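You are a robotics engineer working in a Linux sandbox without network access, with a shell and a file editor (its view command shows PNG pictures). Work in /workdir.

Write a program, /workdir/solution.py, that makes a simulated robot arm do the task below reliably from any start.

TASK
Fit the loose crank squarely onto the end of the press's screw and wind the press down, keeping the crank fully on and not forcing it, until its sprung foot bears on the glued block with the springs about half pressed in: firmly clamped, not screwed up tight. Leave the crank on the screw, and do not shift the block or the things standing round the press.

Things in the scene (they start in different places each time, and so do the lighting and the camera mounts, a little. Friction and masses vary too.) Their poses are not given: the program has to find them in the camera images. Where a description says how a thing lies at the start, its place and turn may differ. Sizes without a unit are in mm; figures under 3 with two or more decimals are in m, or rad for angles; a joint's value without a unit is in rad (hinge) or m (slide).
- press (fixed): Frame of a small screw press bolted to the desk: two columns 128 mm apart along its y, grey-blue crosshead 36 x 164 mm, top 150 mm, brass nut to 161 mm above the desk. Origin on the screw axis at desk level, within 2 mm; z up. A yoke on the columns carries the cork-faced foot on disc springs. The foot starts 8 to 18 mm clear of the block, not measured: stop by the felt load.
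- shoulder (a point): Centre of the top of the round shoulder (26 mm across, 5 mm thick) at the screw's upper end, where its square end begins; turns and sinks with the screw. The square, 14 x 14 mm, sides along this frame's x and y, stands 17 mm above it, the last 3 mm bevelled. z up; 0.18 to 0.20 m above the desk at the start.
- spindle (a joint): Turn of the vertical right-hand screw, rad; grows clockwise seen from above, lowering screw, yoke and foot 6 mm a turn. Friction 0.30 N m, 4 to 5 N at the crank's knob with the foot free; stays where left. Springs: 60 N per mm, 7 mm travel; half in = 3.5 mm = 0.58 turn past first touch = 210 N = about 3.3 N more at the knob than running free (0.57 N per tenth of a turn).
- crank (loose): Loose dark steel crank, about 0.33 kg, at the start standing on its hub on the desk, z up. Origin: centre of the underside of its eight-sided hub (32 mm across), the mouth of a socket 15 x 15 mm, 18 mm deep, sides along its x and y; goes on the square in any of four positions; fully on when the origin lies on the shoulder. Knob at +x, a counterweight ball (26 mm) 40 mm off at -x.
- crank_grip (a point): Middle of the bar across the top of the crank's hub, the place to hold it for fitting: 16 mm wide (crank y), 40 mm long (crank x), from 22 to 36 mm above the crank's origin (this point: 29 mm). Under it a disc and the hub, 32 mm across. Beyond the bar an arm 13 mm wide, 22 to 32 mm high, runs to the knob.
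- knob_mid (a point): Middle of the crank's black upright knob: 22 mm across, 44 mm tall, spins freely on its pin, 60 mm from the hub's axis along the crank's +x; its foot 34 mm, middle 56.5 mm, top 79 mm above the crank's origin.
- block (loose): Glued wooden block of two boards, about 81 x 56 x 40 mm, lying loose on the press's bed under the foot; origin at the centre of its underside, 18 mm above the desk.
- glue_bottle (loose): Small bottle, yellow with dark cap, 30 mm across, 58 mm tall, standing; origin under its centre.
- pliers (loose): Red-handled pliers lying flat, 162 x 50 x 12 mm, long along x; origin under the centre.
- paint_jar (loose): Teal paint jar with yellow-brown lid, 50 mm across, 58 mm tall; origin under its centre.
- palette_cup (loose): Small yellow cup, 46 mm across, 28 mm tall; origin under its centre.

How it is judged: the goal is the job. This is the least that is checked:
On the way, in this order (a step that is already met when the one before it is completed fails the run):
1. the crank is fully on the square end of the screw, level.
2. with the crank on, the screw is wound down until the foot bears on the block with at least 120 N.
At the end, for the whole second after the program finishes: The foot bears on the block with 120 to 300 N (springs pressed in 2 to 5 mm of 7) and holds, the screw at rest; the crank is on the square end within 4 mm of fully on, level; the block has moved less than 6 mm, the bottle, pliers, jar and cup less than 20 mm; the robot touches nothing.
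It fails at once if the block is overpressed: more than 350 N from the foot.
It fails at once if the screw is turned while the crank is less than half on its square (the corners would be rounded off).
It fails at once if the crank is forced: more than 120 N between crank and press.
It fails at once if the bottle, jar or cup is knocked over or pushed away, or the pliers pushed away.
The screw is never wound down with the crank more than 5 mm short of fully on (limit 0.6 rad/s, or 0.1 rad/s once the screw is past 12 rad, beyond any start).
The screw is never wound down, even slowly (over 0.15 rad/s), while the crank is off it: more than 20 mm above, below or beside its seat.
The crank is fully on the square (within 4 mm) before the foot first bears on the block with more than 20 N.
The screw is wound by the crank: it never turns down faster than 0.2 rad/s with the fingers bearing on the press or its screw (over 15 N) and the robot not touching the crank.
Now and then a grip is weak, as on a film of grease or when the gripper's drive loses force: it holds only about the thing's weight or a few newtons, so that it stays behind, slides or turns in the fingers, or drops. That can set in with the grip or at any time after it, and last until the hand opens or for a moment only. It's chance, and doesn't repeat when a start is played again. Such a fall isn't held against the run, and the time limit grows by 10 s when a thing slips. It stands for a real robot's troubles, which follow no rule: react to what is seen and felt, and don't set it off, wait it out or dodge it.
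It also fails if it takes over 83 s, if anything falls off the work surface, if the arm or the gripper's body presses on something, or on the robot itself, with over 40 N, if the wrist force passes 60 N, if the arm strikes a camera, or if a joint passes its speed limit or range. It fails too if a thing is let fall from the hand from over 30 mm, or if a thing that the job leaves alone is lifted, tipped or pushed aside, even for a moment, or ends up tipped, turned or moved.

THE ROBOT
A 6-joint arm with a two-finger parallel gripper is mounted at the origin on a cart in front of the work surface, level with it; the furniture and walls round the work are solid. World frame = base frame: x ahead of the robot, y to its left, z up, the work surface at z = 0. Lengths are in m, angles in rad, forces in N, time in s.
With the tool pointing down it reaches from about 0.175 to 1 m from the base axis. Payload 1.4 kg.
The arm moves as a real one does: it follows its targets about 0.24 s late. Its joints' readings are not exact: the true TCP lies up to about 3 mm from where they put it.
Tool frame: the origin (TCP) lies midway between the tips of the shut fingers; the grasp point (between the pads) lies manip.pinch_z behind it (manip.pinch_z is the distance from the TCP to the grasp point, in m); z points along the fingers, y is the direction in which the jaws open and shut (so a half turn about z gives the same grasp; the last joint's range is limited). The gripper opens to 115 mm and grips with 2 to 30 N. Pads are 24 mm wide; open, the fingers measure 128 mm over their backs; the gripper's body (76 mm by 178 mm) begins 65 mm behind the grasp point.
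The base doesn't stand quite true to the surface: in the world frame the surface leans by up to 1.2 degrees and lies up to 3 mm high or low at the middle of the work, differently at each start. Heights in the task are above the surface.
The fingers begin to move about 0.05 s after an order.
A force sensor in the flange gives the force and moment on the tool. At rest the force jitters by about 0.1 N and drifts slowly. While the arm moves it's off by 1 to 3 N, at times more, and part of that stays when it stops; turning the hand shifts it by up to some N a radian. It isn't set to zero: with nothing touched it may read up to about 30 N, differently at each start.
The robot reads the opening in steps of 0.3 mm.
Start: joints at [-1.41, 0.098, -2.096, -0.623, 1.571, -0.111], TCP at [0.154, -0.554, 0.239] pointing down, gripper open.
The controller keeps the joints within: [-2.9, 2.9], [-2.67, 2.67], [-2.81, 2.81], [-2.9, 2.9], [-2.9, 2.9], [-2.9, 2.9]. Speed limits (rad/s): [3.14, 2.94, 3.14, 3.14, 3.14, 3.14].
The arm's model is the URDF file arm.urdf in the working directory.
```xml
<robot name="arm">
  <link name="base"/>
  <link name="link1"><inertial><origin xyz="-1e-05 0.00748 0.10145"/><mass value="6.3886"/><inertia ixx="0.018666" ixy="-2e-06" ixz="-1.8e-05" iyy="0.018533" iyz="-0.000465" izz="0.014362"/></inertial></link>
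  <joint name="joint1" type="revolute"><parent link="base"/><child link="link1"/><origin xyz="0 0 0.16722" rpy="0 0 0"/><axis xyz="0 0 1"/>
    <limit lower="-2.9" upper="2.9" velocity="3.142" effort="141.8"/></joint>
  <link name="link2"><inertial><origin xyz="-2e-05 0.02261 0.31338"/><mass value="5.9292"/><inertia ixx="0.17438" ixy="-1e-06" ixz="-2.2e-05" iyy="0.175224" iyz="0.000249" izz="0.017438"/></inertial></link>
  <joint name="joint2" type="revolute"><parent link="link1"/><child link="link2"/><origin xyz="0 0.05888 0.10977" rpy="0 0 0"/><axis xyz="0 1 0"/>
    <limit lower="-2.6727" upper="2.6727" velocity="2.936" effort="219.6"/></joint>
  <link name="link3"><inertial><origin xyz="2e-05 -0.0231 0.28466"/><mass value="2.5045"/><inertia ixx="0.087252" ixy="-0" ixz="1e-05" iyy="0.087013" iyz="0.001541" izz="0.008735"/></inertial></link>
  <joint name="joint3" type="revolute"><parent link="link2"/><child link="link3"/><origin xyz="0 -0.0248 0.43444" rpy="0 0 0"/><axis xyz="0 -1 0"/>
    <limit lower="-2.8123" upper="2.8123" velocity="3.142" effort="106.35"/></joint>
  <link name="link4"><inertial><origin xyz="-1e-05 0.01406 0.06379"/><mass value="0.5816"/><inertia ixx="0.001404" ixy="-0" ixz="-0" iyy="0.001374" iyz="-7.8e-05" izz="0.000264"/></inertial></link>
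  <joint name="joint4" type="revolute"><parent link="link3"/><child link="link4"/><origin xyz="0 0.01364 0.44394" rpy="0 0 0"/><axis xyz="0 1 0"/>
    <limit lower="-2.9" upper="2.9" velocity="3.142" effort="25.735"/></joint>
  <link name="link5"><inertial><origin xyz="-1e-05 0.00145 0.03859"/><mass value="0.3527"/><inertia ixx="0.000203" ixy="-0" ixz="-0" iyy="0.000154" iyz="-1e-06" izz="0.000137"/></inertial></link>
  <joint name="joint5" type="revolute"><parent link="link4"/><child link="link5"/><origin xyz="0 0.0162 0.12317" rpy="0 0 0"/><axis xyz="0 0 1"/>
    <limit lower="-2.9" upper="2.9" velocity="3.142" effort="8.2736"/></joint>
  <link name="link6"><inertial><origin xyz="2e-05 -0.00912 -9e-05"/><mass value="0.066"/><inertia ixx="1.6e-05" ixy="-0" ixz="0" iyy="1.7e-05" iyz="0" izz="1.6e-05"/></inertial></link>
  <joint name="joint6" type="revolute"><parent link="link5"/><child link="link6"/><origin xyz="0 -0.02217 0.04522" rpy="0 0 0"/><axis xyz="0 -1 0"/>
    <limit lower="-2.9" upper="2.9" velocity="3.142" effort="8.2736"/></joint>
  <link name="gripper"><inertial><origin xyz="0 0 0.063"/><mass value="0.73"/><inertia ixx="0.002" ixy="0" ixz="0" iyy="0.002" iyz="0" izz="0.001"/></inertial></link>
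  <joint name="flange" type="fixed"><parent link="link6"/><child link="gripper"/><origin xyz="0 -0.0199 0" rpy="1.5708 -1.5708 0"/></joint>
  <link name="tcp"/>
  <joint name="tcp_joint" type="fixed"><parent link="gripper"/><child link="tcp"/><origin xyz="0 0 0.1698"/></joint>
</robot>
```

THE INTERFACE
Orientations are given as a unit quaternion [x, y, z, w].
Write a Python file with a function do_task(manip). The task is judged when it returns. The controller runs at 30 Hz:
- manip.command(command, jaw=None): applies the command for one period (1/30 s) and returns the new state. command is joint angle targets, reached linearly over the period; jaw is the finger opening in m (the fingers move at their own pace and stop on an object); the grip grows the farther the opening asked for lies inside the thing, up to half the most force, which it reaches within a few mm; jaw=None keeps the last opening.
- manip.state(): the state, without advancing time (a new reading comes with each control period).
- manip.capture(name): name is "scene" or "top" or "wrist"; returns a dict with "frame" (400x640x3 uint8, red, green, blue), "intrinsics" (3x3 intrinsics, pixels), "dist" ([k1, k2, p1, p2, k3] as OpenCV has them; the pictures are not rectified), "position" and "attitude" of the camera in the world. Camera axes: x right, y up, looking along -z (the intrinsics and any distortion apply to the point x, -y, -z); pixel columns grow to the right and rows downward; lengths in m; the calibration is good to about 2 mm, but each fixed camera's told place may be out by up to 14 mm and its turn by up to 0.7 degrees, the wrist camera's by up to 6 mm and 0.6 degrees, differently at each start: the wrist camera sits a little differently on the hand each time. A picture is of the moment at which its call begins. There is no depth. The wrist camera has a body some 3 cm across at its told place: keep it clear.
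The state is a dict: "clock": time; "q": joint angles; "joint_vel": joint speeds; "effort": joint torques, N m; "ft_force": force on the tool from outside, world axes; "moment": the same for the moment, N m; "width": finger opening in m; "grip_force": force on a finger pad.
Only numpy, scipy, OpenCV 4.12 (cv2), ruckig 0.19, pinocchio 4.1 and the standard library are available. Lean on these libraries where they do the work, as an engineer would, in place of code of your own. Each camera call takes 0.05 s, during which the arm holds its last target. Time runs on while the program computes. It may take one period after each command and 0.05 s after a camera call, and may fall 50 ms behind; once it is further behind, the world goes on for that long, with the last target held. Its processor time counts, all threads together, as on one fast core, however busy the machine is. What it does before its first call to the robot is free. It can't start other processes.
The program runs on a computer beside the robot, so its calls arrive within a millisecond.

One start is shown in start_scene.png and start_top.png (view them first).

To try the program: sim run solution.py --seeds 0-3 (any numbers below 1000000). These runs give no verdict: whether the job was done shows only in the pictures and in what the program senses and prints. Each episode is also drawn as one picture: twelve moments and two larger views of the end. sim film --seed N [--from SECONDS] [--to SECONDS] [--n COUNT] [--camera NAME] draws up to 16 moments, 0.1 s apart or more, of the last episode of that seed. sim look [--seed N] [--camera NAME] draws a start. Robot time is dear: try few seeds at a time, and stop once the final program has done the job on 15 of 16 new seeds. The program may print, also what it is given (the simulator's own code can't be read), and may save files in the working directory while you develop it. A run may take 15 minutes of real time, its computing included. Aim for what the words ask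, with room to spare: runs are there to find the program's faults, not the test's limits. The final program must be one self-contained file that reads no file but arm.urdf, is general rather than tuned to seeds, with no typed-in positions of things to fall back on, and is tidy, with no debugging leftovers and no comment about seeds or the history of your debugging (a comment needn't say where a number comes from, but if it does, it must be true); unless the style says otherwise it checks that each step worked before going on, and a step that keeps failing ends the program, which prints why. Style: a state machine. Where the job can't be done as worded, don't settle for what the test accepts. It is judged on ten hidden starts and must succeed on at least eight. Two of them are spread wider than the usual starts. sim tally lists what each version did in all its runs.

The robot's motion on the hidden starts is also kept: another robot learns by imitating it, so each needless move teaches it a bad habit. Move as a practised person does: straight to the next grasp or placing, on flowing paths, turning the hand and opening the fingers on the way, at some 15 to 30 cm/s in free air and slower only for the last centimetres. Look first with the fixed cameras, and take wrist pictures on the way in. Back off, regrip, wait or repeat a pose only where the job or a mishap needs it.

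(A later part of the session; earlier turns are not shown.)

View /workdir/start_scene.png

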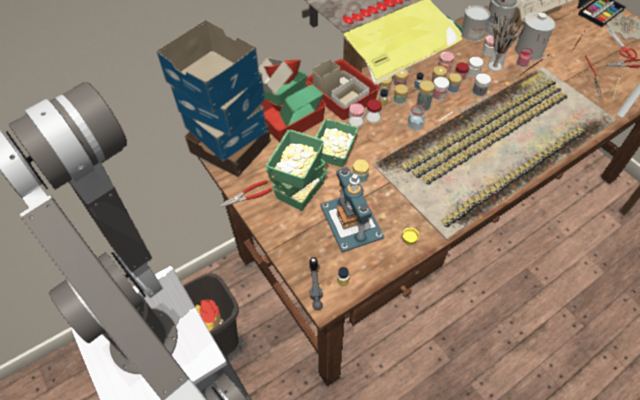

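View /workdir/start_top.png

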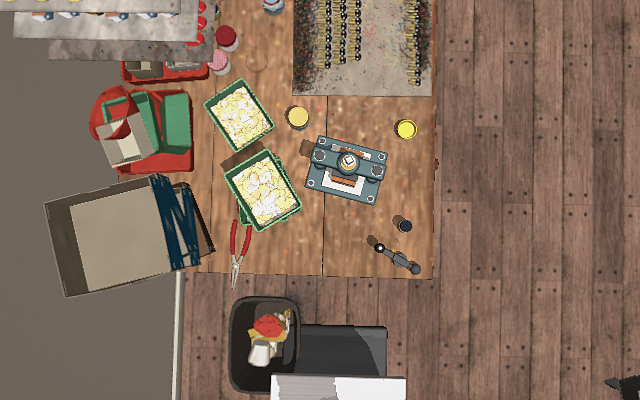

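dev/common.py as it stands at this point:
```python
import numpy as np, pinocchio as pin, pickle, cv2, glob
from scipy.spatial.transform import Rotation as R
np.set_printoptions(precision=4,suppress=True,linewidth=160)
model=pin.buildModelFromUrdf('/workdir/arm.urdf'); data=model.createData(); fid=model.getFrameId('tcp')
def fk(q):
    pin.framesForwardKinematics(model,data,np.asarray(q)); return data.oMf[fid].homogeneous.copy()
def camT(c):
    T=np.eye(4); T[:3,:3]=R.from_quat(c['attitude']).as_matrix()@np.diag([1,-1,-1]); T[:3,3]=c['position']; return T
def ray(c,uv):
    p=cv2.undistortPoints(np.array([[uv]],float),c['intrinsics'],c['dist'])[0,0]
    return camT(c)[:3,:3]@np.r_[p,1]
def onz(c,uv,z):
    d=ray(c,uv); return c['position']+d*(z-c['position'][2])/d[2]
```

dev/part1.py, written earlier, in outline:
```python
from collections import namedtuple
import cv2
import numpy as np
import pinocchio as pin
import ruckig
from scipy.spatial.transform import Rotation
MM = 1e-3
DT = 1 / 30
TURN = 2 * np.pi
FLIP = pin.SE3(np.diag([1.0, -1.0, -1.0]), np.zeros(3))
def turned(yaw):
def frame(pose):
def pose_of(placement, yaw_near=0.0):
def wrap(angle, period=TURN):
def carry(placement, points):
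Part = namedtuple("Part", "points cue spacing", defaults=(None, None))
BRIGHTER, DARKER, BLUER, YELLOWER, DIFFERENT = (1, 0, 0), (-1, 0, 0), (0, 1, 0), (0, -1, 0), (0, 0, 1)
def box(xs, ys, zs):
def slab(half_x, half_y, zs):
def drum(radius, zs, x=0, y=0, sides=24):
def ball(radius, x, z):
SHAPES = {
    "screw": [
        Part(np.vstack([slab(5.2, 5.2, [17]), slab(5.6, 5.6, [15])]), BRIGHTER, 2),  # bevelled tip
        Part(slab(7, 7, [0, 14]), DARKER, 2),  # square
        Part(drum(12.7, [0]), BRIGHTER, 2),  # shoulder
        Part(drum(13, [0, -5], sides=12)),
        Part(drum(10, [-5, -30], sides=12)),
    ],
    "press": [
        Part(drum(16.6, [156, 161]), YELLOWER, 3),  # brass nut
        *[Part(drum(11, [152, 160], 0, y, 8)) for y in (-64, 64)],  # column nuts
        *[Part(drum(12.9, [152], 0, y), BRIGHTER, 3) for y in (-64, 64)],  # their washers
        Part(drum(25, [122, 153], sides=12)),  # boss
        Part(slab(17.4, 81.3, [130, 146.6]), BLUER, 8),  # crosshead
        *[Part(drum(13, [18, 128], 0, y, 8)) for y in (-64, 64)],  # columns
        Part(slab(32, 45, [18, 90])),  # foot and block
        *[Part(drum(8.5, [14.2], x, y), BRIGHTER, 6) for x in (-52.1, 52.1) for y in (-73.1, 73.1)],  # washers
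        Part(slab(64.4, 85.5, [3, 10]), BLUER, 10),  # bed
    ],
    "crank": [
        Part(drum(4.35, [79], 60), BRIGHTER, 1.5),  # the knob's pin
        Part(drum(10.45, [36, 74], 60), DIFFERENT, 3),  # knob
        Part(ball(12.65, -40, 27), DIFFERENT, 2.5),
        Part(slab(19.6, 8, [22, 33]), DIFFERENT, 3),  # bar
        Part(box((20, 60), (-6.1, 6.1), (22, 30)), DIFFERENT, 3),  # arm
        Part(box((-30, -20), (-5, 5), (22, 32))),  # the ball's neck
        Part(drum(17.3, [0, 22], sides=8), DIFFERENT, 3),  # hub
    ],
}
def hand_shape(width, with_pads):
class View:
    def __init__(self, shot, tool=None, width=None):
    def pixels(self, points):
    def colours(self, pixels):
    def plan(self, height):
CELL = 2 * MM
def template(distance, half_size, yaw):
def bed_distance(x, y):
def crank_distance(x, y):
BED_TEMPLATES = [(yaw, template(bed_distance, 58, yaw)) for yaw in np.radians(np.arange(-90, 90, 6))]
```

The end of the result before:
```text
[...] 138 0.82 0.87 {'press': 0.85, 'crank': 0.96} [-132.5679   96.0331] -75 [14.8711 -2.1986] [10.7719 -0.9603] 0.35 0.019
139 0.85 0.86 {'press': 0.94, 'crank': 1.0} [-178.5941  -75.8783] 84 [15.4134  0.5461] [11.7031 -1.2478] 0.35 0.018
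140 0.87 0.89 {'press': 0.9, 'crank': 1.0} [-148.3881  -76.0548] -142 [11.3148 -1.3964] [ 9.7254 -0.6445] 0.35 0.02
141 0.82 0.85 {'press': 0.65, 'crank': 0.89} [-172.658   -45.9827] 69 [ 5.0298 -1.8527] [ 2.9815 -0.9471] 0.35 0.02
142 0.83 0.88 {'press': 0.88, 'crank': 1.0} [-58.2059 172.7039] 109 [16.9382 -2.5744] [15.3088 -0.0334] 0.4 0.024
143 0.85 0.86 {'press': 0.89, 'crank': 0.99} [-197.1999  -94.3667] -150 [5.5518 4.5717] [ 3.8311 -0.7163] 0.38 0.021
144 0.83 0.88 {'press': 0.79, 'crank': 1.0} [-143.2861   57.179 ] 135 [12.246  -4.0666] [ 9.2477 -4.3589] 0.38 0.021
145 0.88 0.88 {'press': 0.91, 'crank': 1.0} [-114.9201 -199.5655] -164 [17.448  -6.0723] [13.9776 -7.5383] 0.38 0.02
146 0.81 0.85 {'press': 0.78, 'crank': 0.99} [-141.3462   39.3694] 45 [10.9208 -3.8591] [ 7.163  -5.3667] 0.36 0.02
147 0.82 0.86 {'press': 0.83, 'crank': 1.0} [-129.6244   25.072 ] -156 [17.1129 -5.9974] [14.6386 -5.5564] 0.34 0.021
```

```bash
cd /workdir/dev; cat > t6.py <<'E'
from common import *; from part1 import *; import time
c=pickle.load(open(sorted(glob.glob('../data/p0*'))[0],'rb'))['top']; out=[]; out2=[]
for i in range(100,148):
    c['frame']=cv2.imread(f'../data/look/top_{i}.png')[...,::-1].copy(); v=View(c); t=time.process_time()
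    p=find(v,BED_TEMPLATES,.02); k=find(v,CRANK_TEMPLATES,.03); t1=time.process_time()
    T=Tracker(); T.assume(PRESS,[p[1],p[2],0,0,0,p[3]],[.05,.05,.003,.012,.012,.06]); T.assume(CRANK,[k[1],k[2],0,0,0,k[3]],[.05,.05,.003,.012,.012,.06])
    T.search=lambda *a:(0,0)
    T.update(v,['press','crank']); del T.search
    sc=[]
    for y in np.radians(np.arange(0,90,7.5)):
        x=T.x.copy(); x[SQUARE]=y; e=T.outline(v,{'screw':SHAPES['screw'][:2]},x); s,dx=T.search(v,e,x); sc.append((s,y,dx))
    s,y,dx=max(sc,key=lambda a:a[0]); x=T.x+dx; x[SQUARE]=y
    u=v.pixels(T.in_camera('screw',v,x).translation).round().astype(int)
    im=cv2.resize(c['frame'][u[1]-12:u[1]+12,u[0]-12:u[0]+12,::-1],None,fx=9,fy=9,interpolation=cv2.INTER_CUBIC)
    for q in v.pixels(carry(T.in_camera('screw',v,x),slab(6,6,[16]))): cv2.circle(im,tuple(((q-u+12.5)*9).astype(int)),3,(0,0,255),-1)
    out.append(im)
    v.camera=v.camera*pin.exp6(T.x[SHAKE])
    rgb,P=v.plan(.175); r,g,b=np.log(rgb).transpose(2,0,1)
    green=cv2.morphologyEx(((g-r>.25)&(g-b>.15)).astype(np.uint8),cv2.MORPH_OPEN,np.ones((2,2)))
    L=carry(frame(T.x[PRESS]).inverse(),P); tall=((abs(L[...,0])<.018)&(abs(L[...,1])<.082))|(np.hypot(L[...,0],L[...,1])<.025)
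    res=[]
    for m in (tall,green>0):
        D=cv2.distanceTransform((~m).astype(np.uint8),cv2.DIST_L2,5)*2
        def cl(pts):
            w=carry(frame(T.x[CRANK]),pts); ij=np.clip(((w[:,:2]-P[0,0,:2])/CELL).round().astype(int),0,300); return int(D[ij[:,1],ij[:,0]].min())
        res+=[cl(box(np.linspace(-38,38,20),np.linspace(-89,89,40),[0])),cl(drum(17,[0],79,-17)),cl(drum(17,[0],-79,17))]
    print(i,res,round(float(s),2),round(float(min(a[0] for a in sc)),2))
    im=rgb[...,::-1].clip(0,255).astype(np.uint8); im[green>0]=(0,255,0); im[tall]=(255,0,0); out2.append(im)
cv2.imwrite('/tmp/m.png',np.vstack([np.hstack(out[i:i+8]) for i in range(0,48,8)]))
cv2.imwrite('/tmp/m2.png',np.vstack([np.hstack(out2[i:i+6]) for i in range(0,18,6)]))
E
python t6.py
```

View /tmp/m.png

View /tmp/m2.png

```text
100 [131, 234, 75, 40, 154, 99] 0.19 0.13
101 [107, 74, 216, 16, 67, 127] 0.21 0.16
102 [64, 163, 22, 0, 54, 136] 0.24 0.21
103 [14, 116, 68, 130, 253, 91] 0.19 0.14
104 [80, 81, 202, 129, 250, 188] 0.22 0.19
105 [81, 90, 202, 71, 206, 122] 0.26 0.22
106 [60, 117, 156, 33, 27, 161] 0.28 0.17
107 [38, 87, 152, 92, 234, 129] 0.21 0.14
108 [30, 67, 144, 30, 145, 0] 0.28 0.24
109 [84, 156, 189, 159, 134, 288] 0.2 0.14
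110 [103, 148, 225, 127, 96, 247] 0.25 0.21
111 [20, 125, 80, 165, 285, 125] 0.17 0.12
112 [35, 124, 113, 85, 188, 30] 0.28 0.23
113 [67, 167, 30, 0, 68, 97] 0.21 0.19
114 [62, 131, 150, 151, 127, 285] 0.23 0.19
115 [98, 184, 181, 94, 98, 233] 0.25 0.22
116 [65, 181, 118, 151, 206, 272] 0.2 0.17
117 [12, 50, 146, 47, 56, 156] 0.27 0.22
118 [37, 177, 34, 68, 168, 30] 0.25 0.21
119 [24, 164, 40, 113, 231, 111] 0.26 0.2
120 [43, 6, 152, 95, 193, 181] 0.23 0.18
121 [111, 214, 95, 0, 47, 105] 0.24 0.2
122 [68, 151, 141, 144, 260, 105] 0.26 0.23
123 [84, 201, 60, 30, 87, 165] 0.29 0.23
124 [81, 198, 158, 0, 4, 122] 0.22 0.17
125 [87, 198, 140, 166, 274, 115] 0.22 0.18
126 [42, 169, 14, 171, 280, 157] 0.23 0.17
127 [53, 16, 179, 65, 62, 174] 0.19 0.16
128 [102, 217, 53, 12, 132, 90] 0.3 0.23
129 [30, 103, 128, 0, 23, 136] 0.19 0.13
130 [70, 166, 143, 178, 290, 126] 0.28 0.21
131 [74, 51, 177, 0, 99, 74] 0.23 0.2
132 [0, 64, 89, 41, 52, 180] 0.27 0.19
133 [164, 235, 250, 144, 144, 282] 0.27 0.21
134 [78, 152, 186, 15, 123, 65] 0.21 0.18
135 [46, 166, 61, 102, 151, 236] 0.29 0.23
136 [12, 59, 123, 151, 98, 257] 0.2 0.14
137 [75, 43, 178, 54, 161, 124] 0.24 0.22
138 [24, 93, 139, 0, 127, 51] 0.21 0.17
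139 [71, 115, 187, 162, 107, 261] 0.27 0.22
140 [65, 193, 43, 86, 206, 128] 0.24 0.19
141 [58, 88, 187, 149, 110, 252] 0.17 0.12
142 [63, 164, 22, 0, 65, 113] 0.23 0.19
143 [123, 242, 87, 191, 300, 177] 0.23 0.17
144 [40, 159, 62, 0, 45, 138] 0.25 0.22
145 [94, 208, 95, 170, 243, 268] 0.27 0.22
146 [29, 42, 173, 55, 80, 167] 0.22 0.17
147 [46, 172, 22, 40, 158, 86] 0.25 0.19
```

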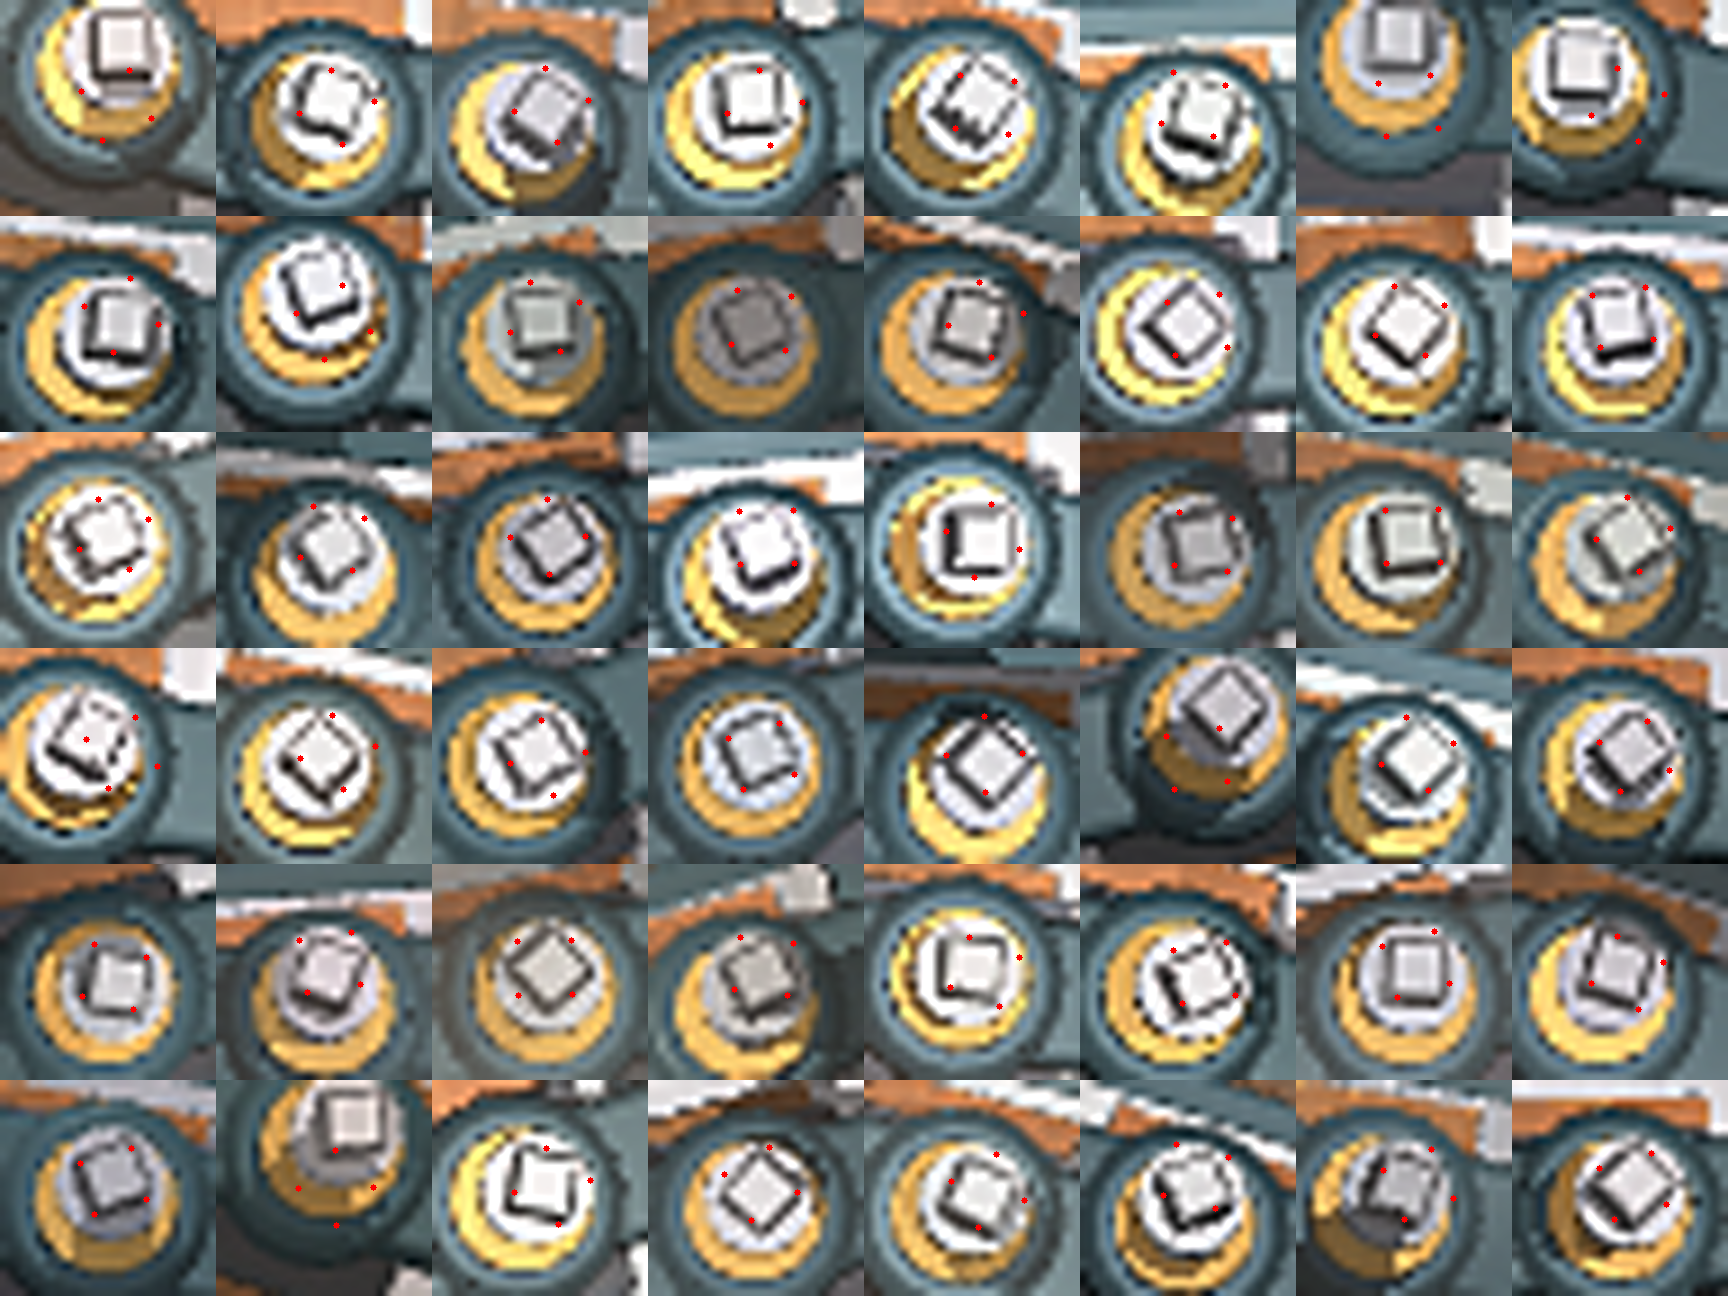

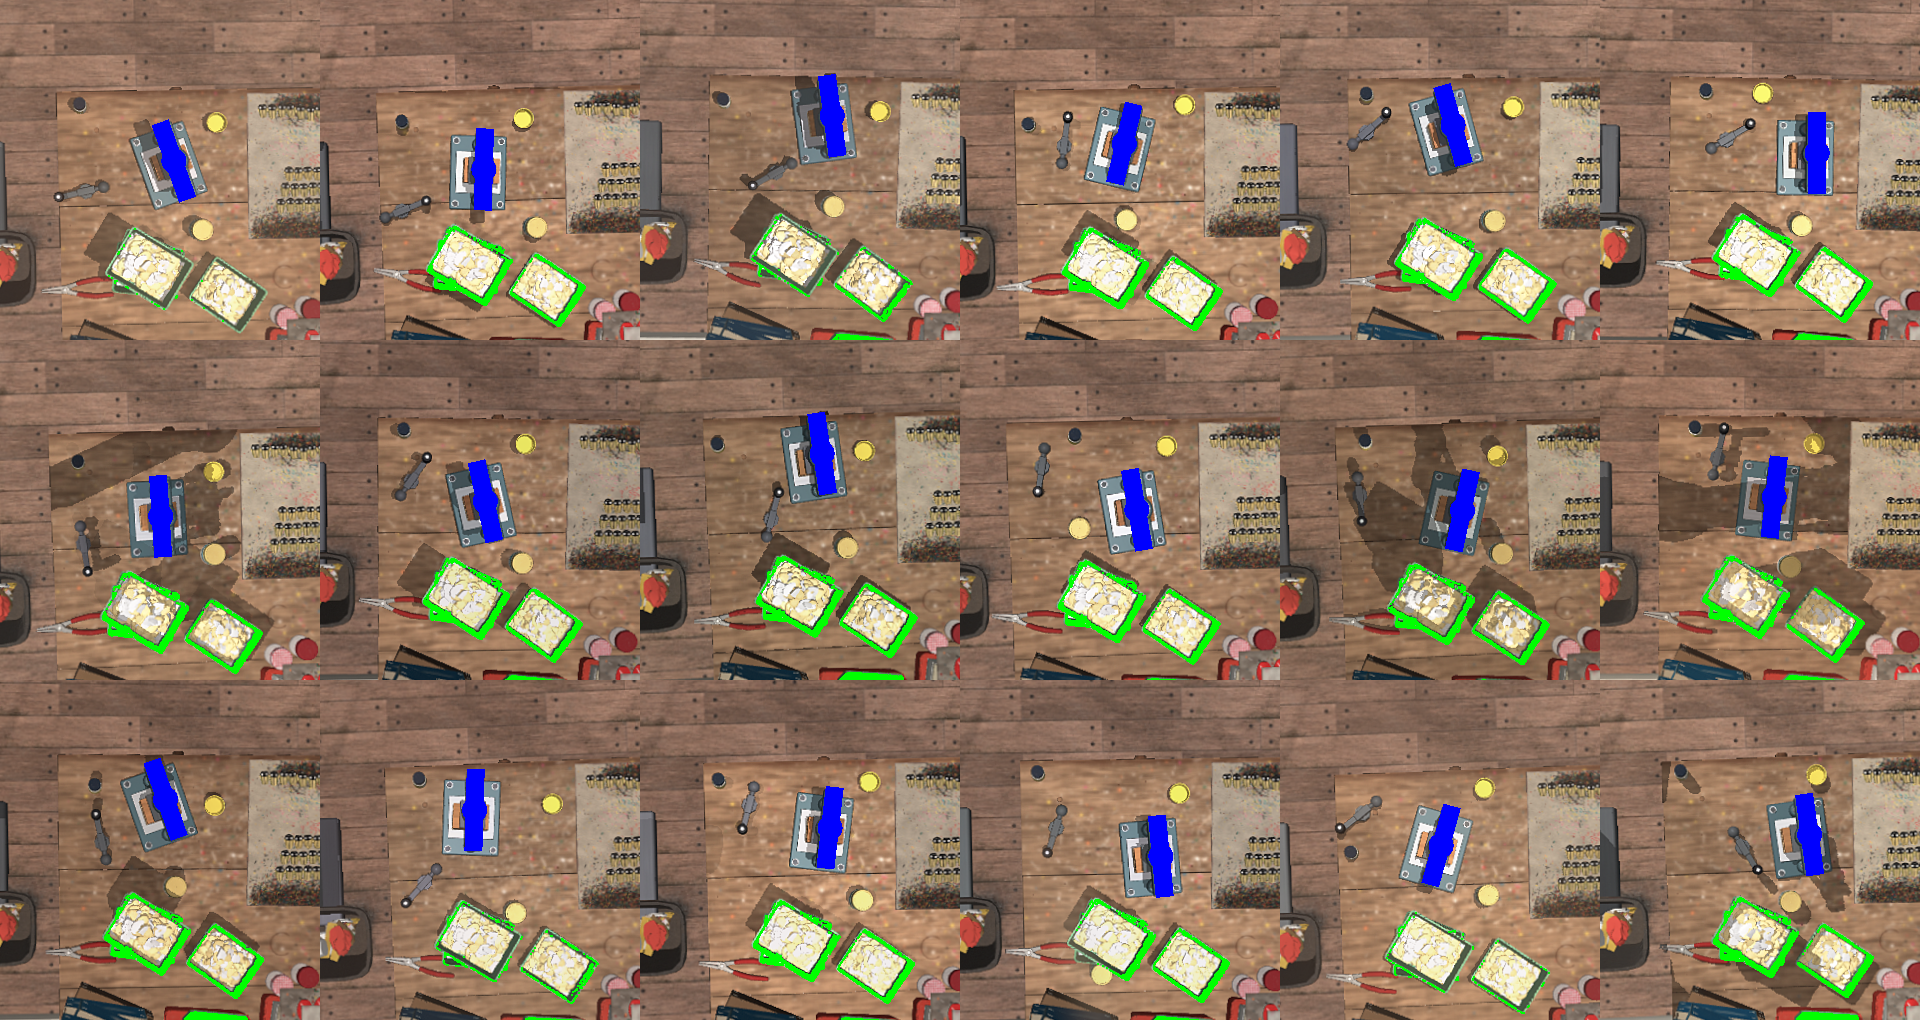

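```bash
cd /workdir/dev; cat > part2.py <<'E'


# ---------------------------------------------------------------- choosing the grasp

GRIP_HEIGHT = 24.5 * MM  # of the fingertips above the crank's origin: just clear of the disc
OPENING = 0.040
BIN_HEIGHT = 0.18  # the stacked green bins beside the work, measured in wrist pictures

HAND_POINTS = np.vstack([
    box(np.linspace(-38, 38, 7), (-89, 89), (-76, -110, -145)),  # body
    box((-38, 38), np.linspace(-89, 89, 13), (-76, -110, -145)),
    box((-16, 16), (-80, -60, -40, 40, 60, 80), [-55]),  # the fingers' carriage
    box((-12, 0, 12), (-27, 27), [0]), box((-14, 0, 14), (-35, 35), [-35]),  # open fingers
    drum(20, (-135, -165), 79, 17, 10),  # camera
])
SWUNG_POINTS = np.vstack([drum(11, [30], 60, 0, 8), drum(13, [20], -40, 0, 8)])


def square_yaw(view, centre):
    """Rough yaw of the square, which the top camera shows as a thin dark outline."""
    cell = 0.5 * MM
    ys, xs = np.mgrid[-32:33, -32:33] * cell
    places = centre + np.dstack([xs, ys, 0 * xs])
    grey = view.colours(view.pixels(carry(view.camera.inverse(), places))).mean(-1)
    yaws = np.radians(np.arange(0, 90, 5))
    ys, xs = np.mgrid[-22:23, -22:23] * cell
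    sizes = [np.maximum(abs(xs * np.cos(a) + ys * np.sin(a)), abs(ys * np.cos(a) - xs * np.sin(a))) for a in yaws]
    off_line = (np.array(sizes) - 7 * MM) / (1.5 * MM)
    kernels = ((off_line ** 2 - 1) * np.exp(-off_line ** 2 / 2) * (np.hypot(xs, ys) < 11 * MM)).astype(np.float32)
    return yaws[np.argmax([cv2.matchTemplate(grey, kernel, cv2.TM_CCOEFF).max() for kernel in kernels])]


class Obstacles:
    """What stands round the crank, from the top picture, as footprints with a height each."""

    def __init__(self, view, press, crank):
        rgb, places = view.plan(BIN_HEIGHT)
        self.corner = places[0, 0, :2]
        red, green, blue = np.log(rgb).transpose(2, 0, 1)
        bins = cv2.morphologyEx(((green - red > 0.2) & (green - blue > 0.12)).astype(np.uint8), cv2.MORPH_OPEN, np.ones((2, 2)))
        x, y, _ = carry(press.inverse(), places * [1, 1, 0]).transpose(2, 0, 1) / MM
        crosshead = (abs(x) < 18) & (abs(y) < 82) | (np.hypot(x, y) < 25)
        screw = np.hypot(x, y) < 14
        rgb, places = view.plan(0.05)
        greenness = np.log(rgb[..., 1] / rgb[..., 0])
        x, y, _ = carry(crank.inverse(), places).transpose(2, 0, 1) / MM
        small = (greenness > np.median(greenness) + 0.15) & (crank_distance(x, y) > 7)
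        small = cv2.morphologyEx(small.astype(np.uint8), cv2.MORPH_OPEN, np.ones((5, 5)))
        self.layers = [(cv2.distanceTransform((mask == 0).astype(np.uint8), cv2.DIST_L2, 5) * CELL, height)
                       for mask, height in ((bins, BIN_HEIGHT), (crosshead, 0.162), (screw, 0.22), (small, 0.06))]

    def clearance(self, points):
        size = np.array(self.layers[0][0].shape[::-1])
        col, row = np.clip(np.round((points[:, :2] - self.corner) / CELL).astype(int), 0, size - 1).T
        return min(np.hypot(gap[row, col], np.maximum(points[:, 2] - height, 0)).min() for gap, height in self.layers)


def grasp_frame(side, skew, pitch):
    """The tool in the crank's frame. side, 0 or pi, puts the camera over the knob or the ball.

    In a tight place the hand may lean along the bar by pitch, and be turned from it by skew,
    which the closing jaws take out by turning the crank on its hub.
    """
    height = GRIP_HEIGHT + 9 * MM * abs(np.sin(pitch))
    lean = pin.SE3(turned(skew) @ pin.exp3(np.array([0.0, pitch, 0.0])) @ turned(side), np.array([0, 0, height]))
    return lean * pin.SE3(np.eye(3), np.array([-4 * MM * np.sin(pitch) * np.cos(side), 0, 0])) * FLIP


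def choose_grasp(crank, obstacles, yaw_now):
    """The plainest grasp with room round the hand: (side, skew, pitch) and its clearance."""
    options = []
    for side in (0.0, np.pi):
        for skew in np.radians([0, -8, 8, -16, 16, -24, 24]):
            swung = np.vstack([SWUNG_POINTS @ turned(a).T for a in (skew / 2, skew)])
            swing_room = obstacles.clearance(carry(crank, swung)) + 8 * MM if skew else np.inf
            for pitch in np.radians([0, -10, 10, -20, 20]):
                tool = crank * grasp_frame(side, skew, pitch)
                yaw = pose_of(tool * FLIP)[5]
                if abs(yaw - np.arctan2(*tool.translation[1::-1])) < WRIST_RANGE:
                    room = min(obstacles.clearance(carry(tool, HAND_POINTS)), swing_room)
                    cost = 0.1 * abs(yaw - yaw_now) + 3 * abs(skew) + 2.5 * abs(pitch) + 200 * max(0.014 - room, 0)
                    options.append((cost, (side, skew, pitch), room))
    return min(options)[1:]
E
cat > t6.py <<'E'
from common import *; import time
exec(open('part1.py').read()+open('part2.py').read()); WRIST_RANGE=2.6
c=pickle.load(open(sorted(glob.glob('../data/p0*'))[0],'rb'))['top']; out=[]; out2=[]
for i in range(100,148):
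    c['frame']=cv2.imread(f'../data/look/top_{i}.png')[...,::-1].copy(); v=View(c); t=time.process_time()
    p=find(v,BED_TEMPLATES,.02); k=find(v,CRANK_TEMPLATES,.03); t1=time.process_time()
    T=Tracker(); T.assume(PRESS,[p[1],p[2],0,0,0,p[3]],[.05,.05,.003,.012,.012,.06]); T.assume(CRANK,[k[1],k[2],0,0,0,k[3]],[.05,.05,.003,.012,.012,.06])
    T.search=lambda *a:(0,0)
    T.update(v,['press','crank']); del T.search
    v.camera=v.camera*pin.exp6(T.x[SHAKE]); T.x[SHAKE]=0
    x=T.x; x[SQUARE]=square_yaw(v,T.placement('screw').translation+[0,0,.012])
    u=v.pixels(T.in_camera('screw',v,x).translation).round().astype(int)
    im=cv2.resize(c['frame'][u[1]-12:u[1]+12,u[0]-12:u[0]+12,::-1],None,fx=9,fy=9,interpolation=cv2.INTER_CUBIC)
    cv2.polylines(im,[((v.pixels(carry(T.in_camera('screw',v,x),slab(13,13,[16])[[0,1,3,2]]))-u+12.5)*9).astype(np.int32)],True,(0,0,255))
    out.append(im); t=time.process_time()
    O=Obstacles(v,T.placement('press'),T.placement('crank')); g,room=choose_grasp(T.placement('crank'),O,-1.3)
    print(i,np.degrees(g),round(room*1e3),round(time.process_time()-t,3))
    rgb,P=v.plan(.05); im=rgb[...,::-1].clip(0,255).astype(np.uint8)
    for (D,h),col in zip(O.layers[::-1],((0,255,255),(255,0,255),(255,0,0),(0,255,0))): im[D==0]=col
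    for q in carry(T.placement('crank')*grasp_frame(*g),HAND_POINTS): cv2.circle(im,tuple(((q[:2]-O.corner)/CELL).round().astype(int)),1,(255,255,255))
    if g[1] or g[2] or room<.02: out2.append(im)
out2+=[out2[0]*0]*18
cv2.imwrite('/tmp/m.png',np.vstack([np.hstack(out[i:i+8]) for i in range(0,48,8)]))
cv2.imwrite('/tmp/m2.png',np.vstack([np.hstack(out2[i:i+6]) for i in range(0,18,6)]))
E
python t6.py
```

View /tmp/m.png

View /tmp/m2.png

```text
100 [180.   0.   0.] 38 0.036
101 [0. 0. 0.] 16 0.037
102 [180. -16.   0.] 14 0.038
103 [0. 0. 0.] 10 0.04
104 [0. 0. 0.] 31 0.037
105 [0. 0. 0.] 26 0.036
106 [180.   0.   0.] 31 0.037
107 [0. 0. 0.] 23 0.037
108 [0. 0. 0.] 30 0.033
109 [180.   0.   0.] 46 0.034
110 [180.   0.   0.] 67 0.033
111 [0. 0. 0.] 16 0.033
112 [0. 0. 0.] 19 0.035
113 [180.   0.   0.] 0 0.035
114 [180.   0.   0.] 20 0.035
115 [180.   0.   0.] 60 0.035
116 [180.   0.   0.] 46 0.032
117 [180.   0. -10.] 16 0.034
118 [0. 0. 0.] 25 0.032
119 [0. 0. 0.] 19 0.033
120 [  0.   0. -10.] 23 0.031
121 [180.   0.   0.] 0 0.031
122 [0. 0. 0.] 34 0.032
123 [180.   0.   0.] 32 0.032
124 [180. -24.   0.] 16 0.04
125 [0. 0. 0.] 29 0.036
126 [0. 0. 0.] 12 0.038
127 [180.   8.   0.] 16 0.034
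128 [180.   0.   0.] 13 0.033
129 [180. -16.   0.] 18 0.035
130 [0. 0. 0.] 21 0.034
131 [0. 0. 0.] 0 0.035
132 [180.   0.   0.] 0 0.033
133 [180.   0.   0.] 48 0.033
134 [0. 0. 0.] 14 0.036
135 [180.   0.   0.] 27 0.033
136 [180.   0.   0.] 10 0.034
137 [0. 0. 0.] 38 0.037
138 [  0. -24.  10.] 17 0.036
139 [180.   0.   0.] 35 0.033
140 [180.   0.   0.] 38 0.033
141 [180.   0.   0.] 34 0.037
142 [180.   0.   0.] 0 0.035
143 [0. 0. 0.] 18 0.039
144 [180. -16.   0.] 17 0.033
145 [180.   0.   0.] 60 0.037
146 [180.   0.   0.] 21 0.038
147 [0. 8. 0.] 20 0.047
```

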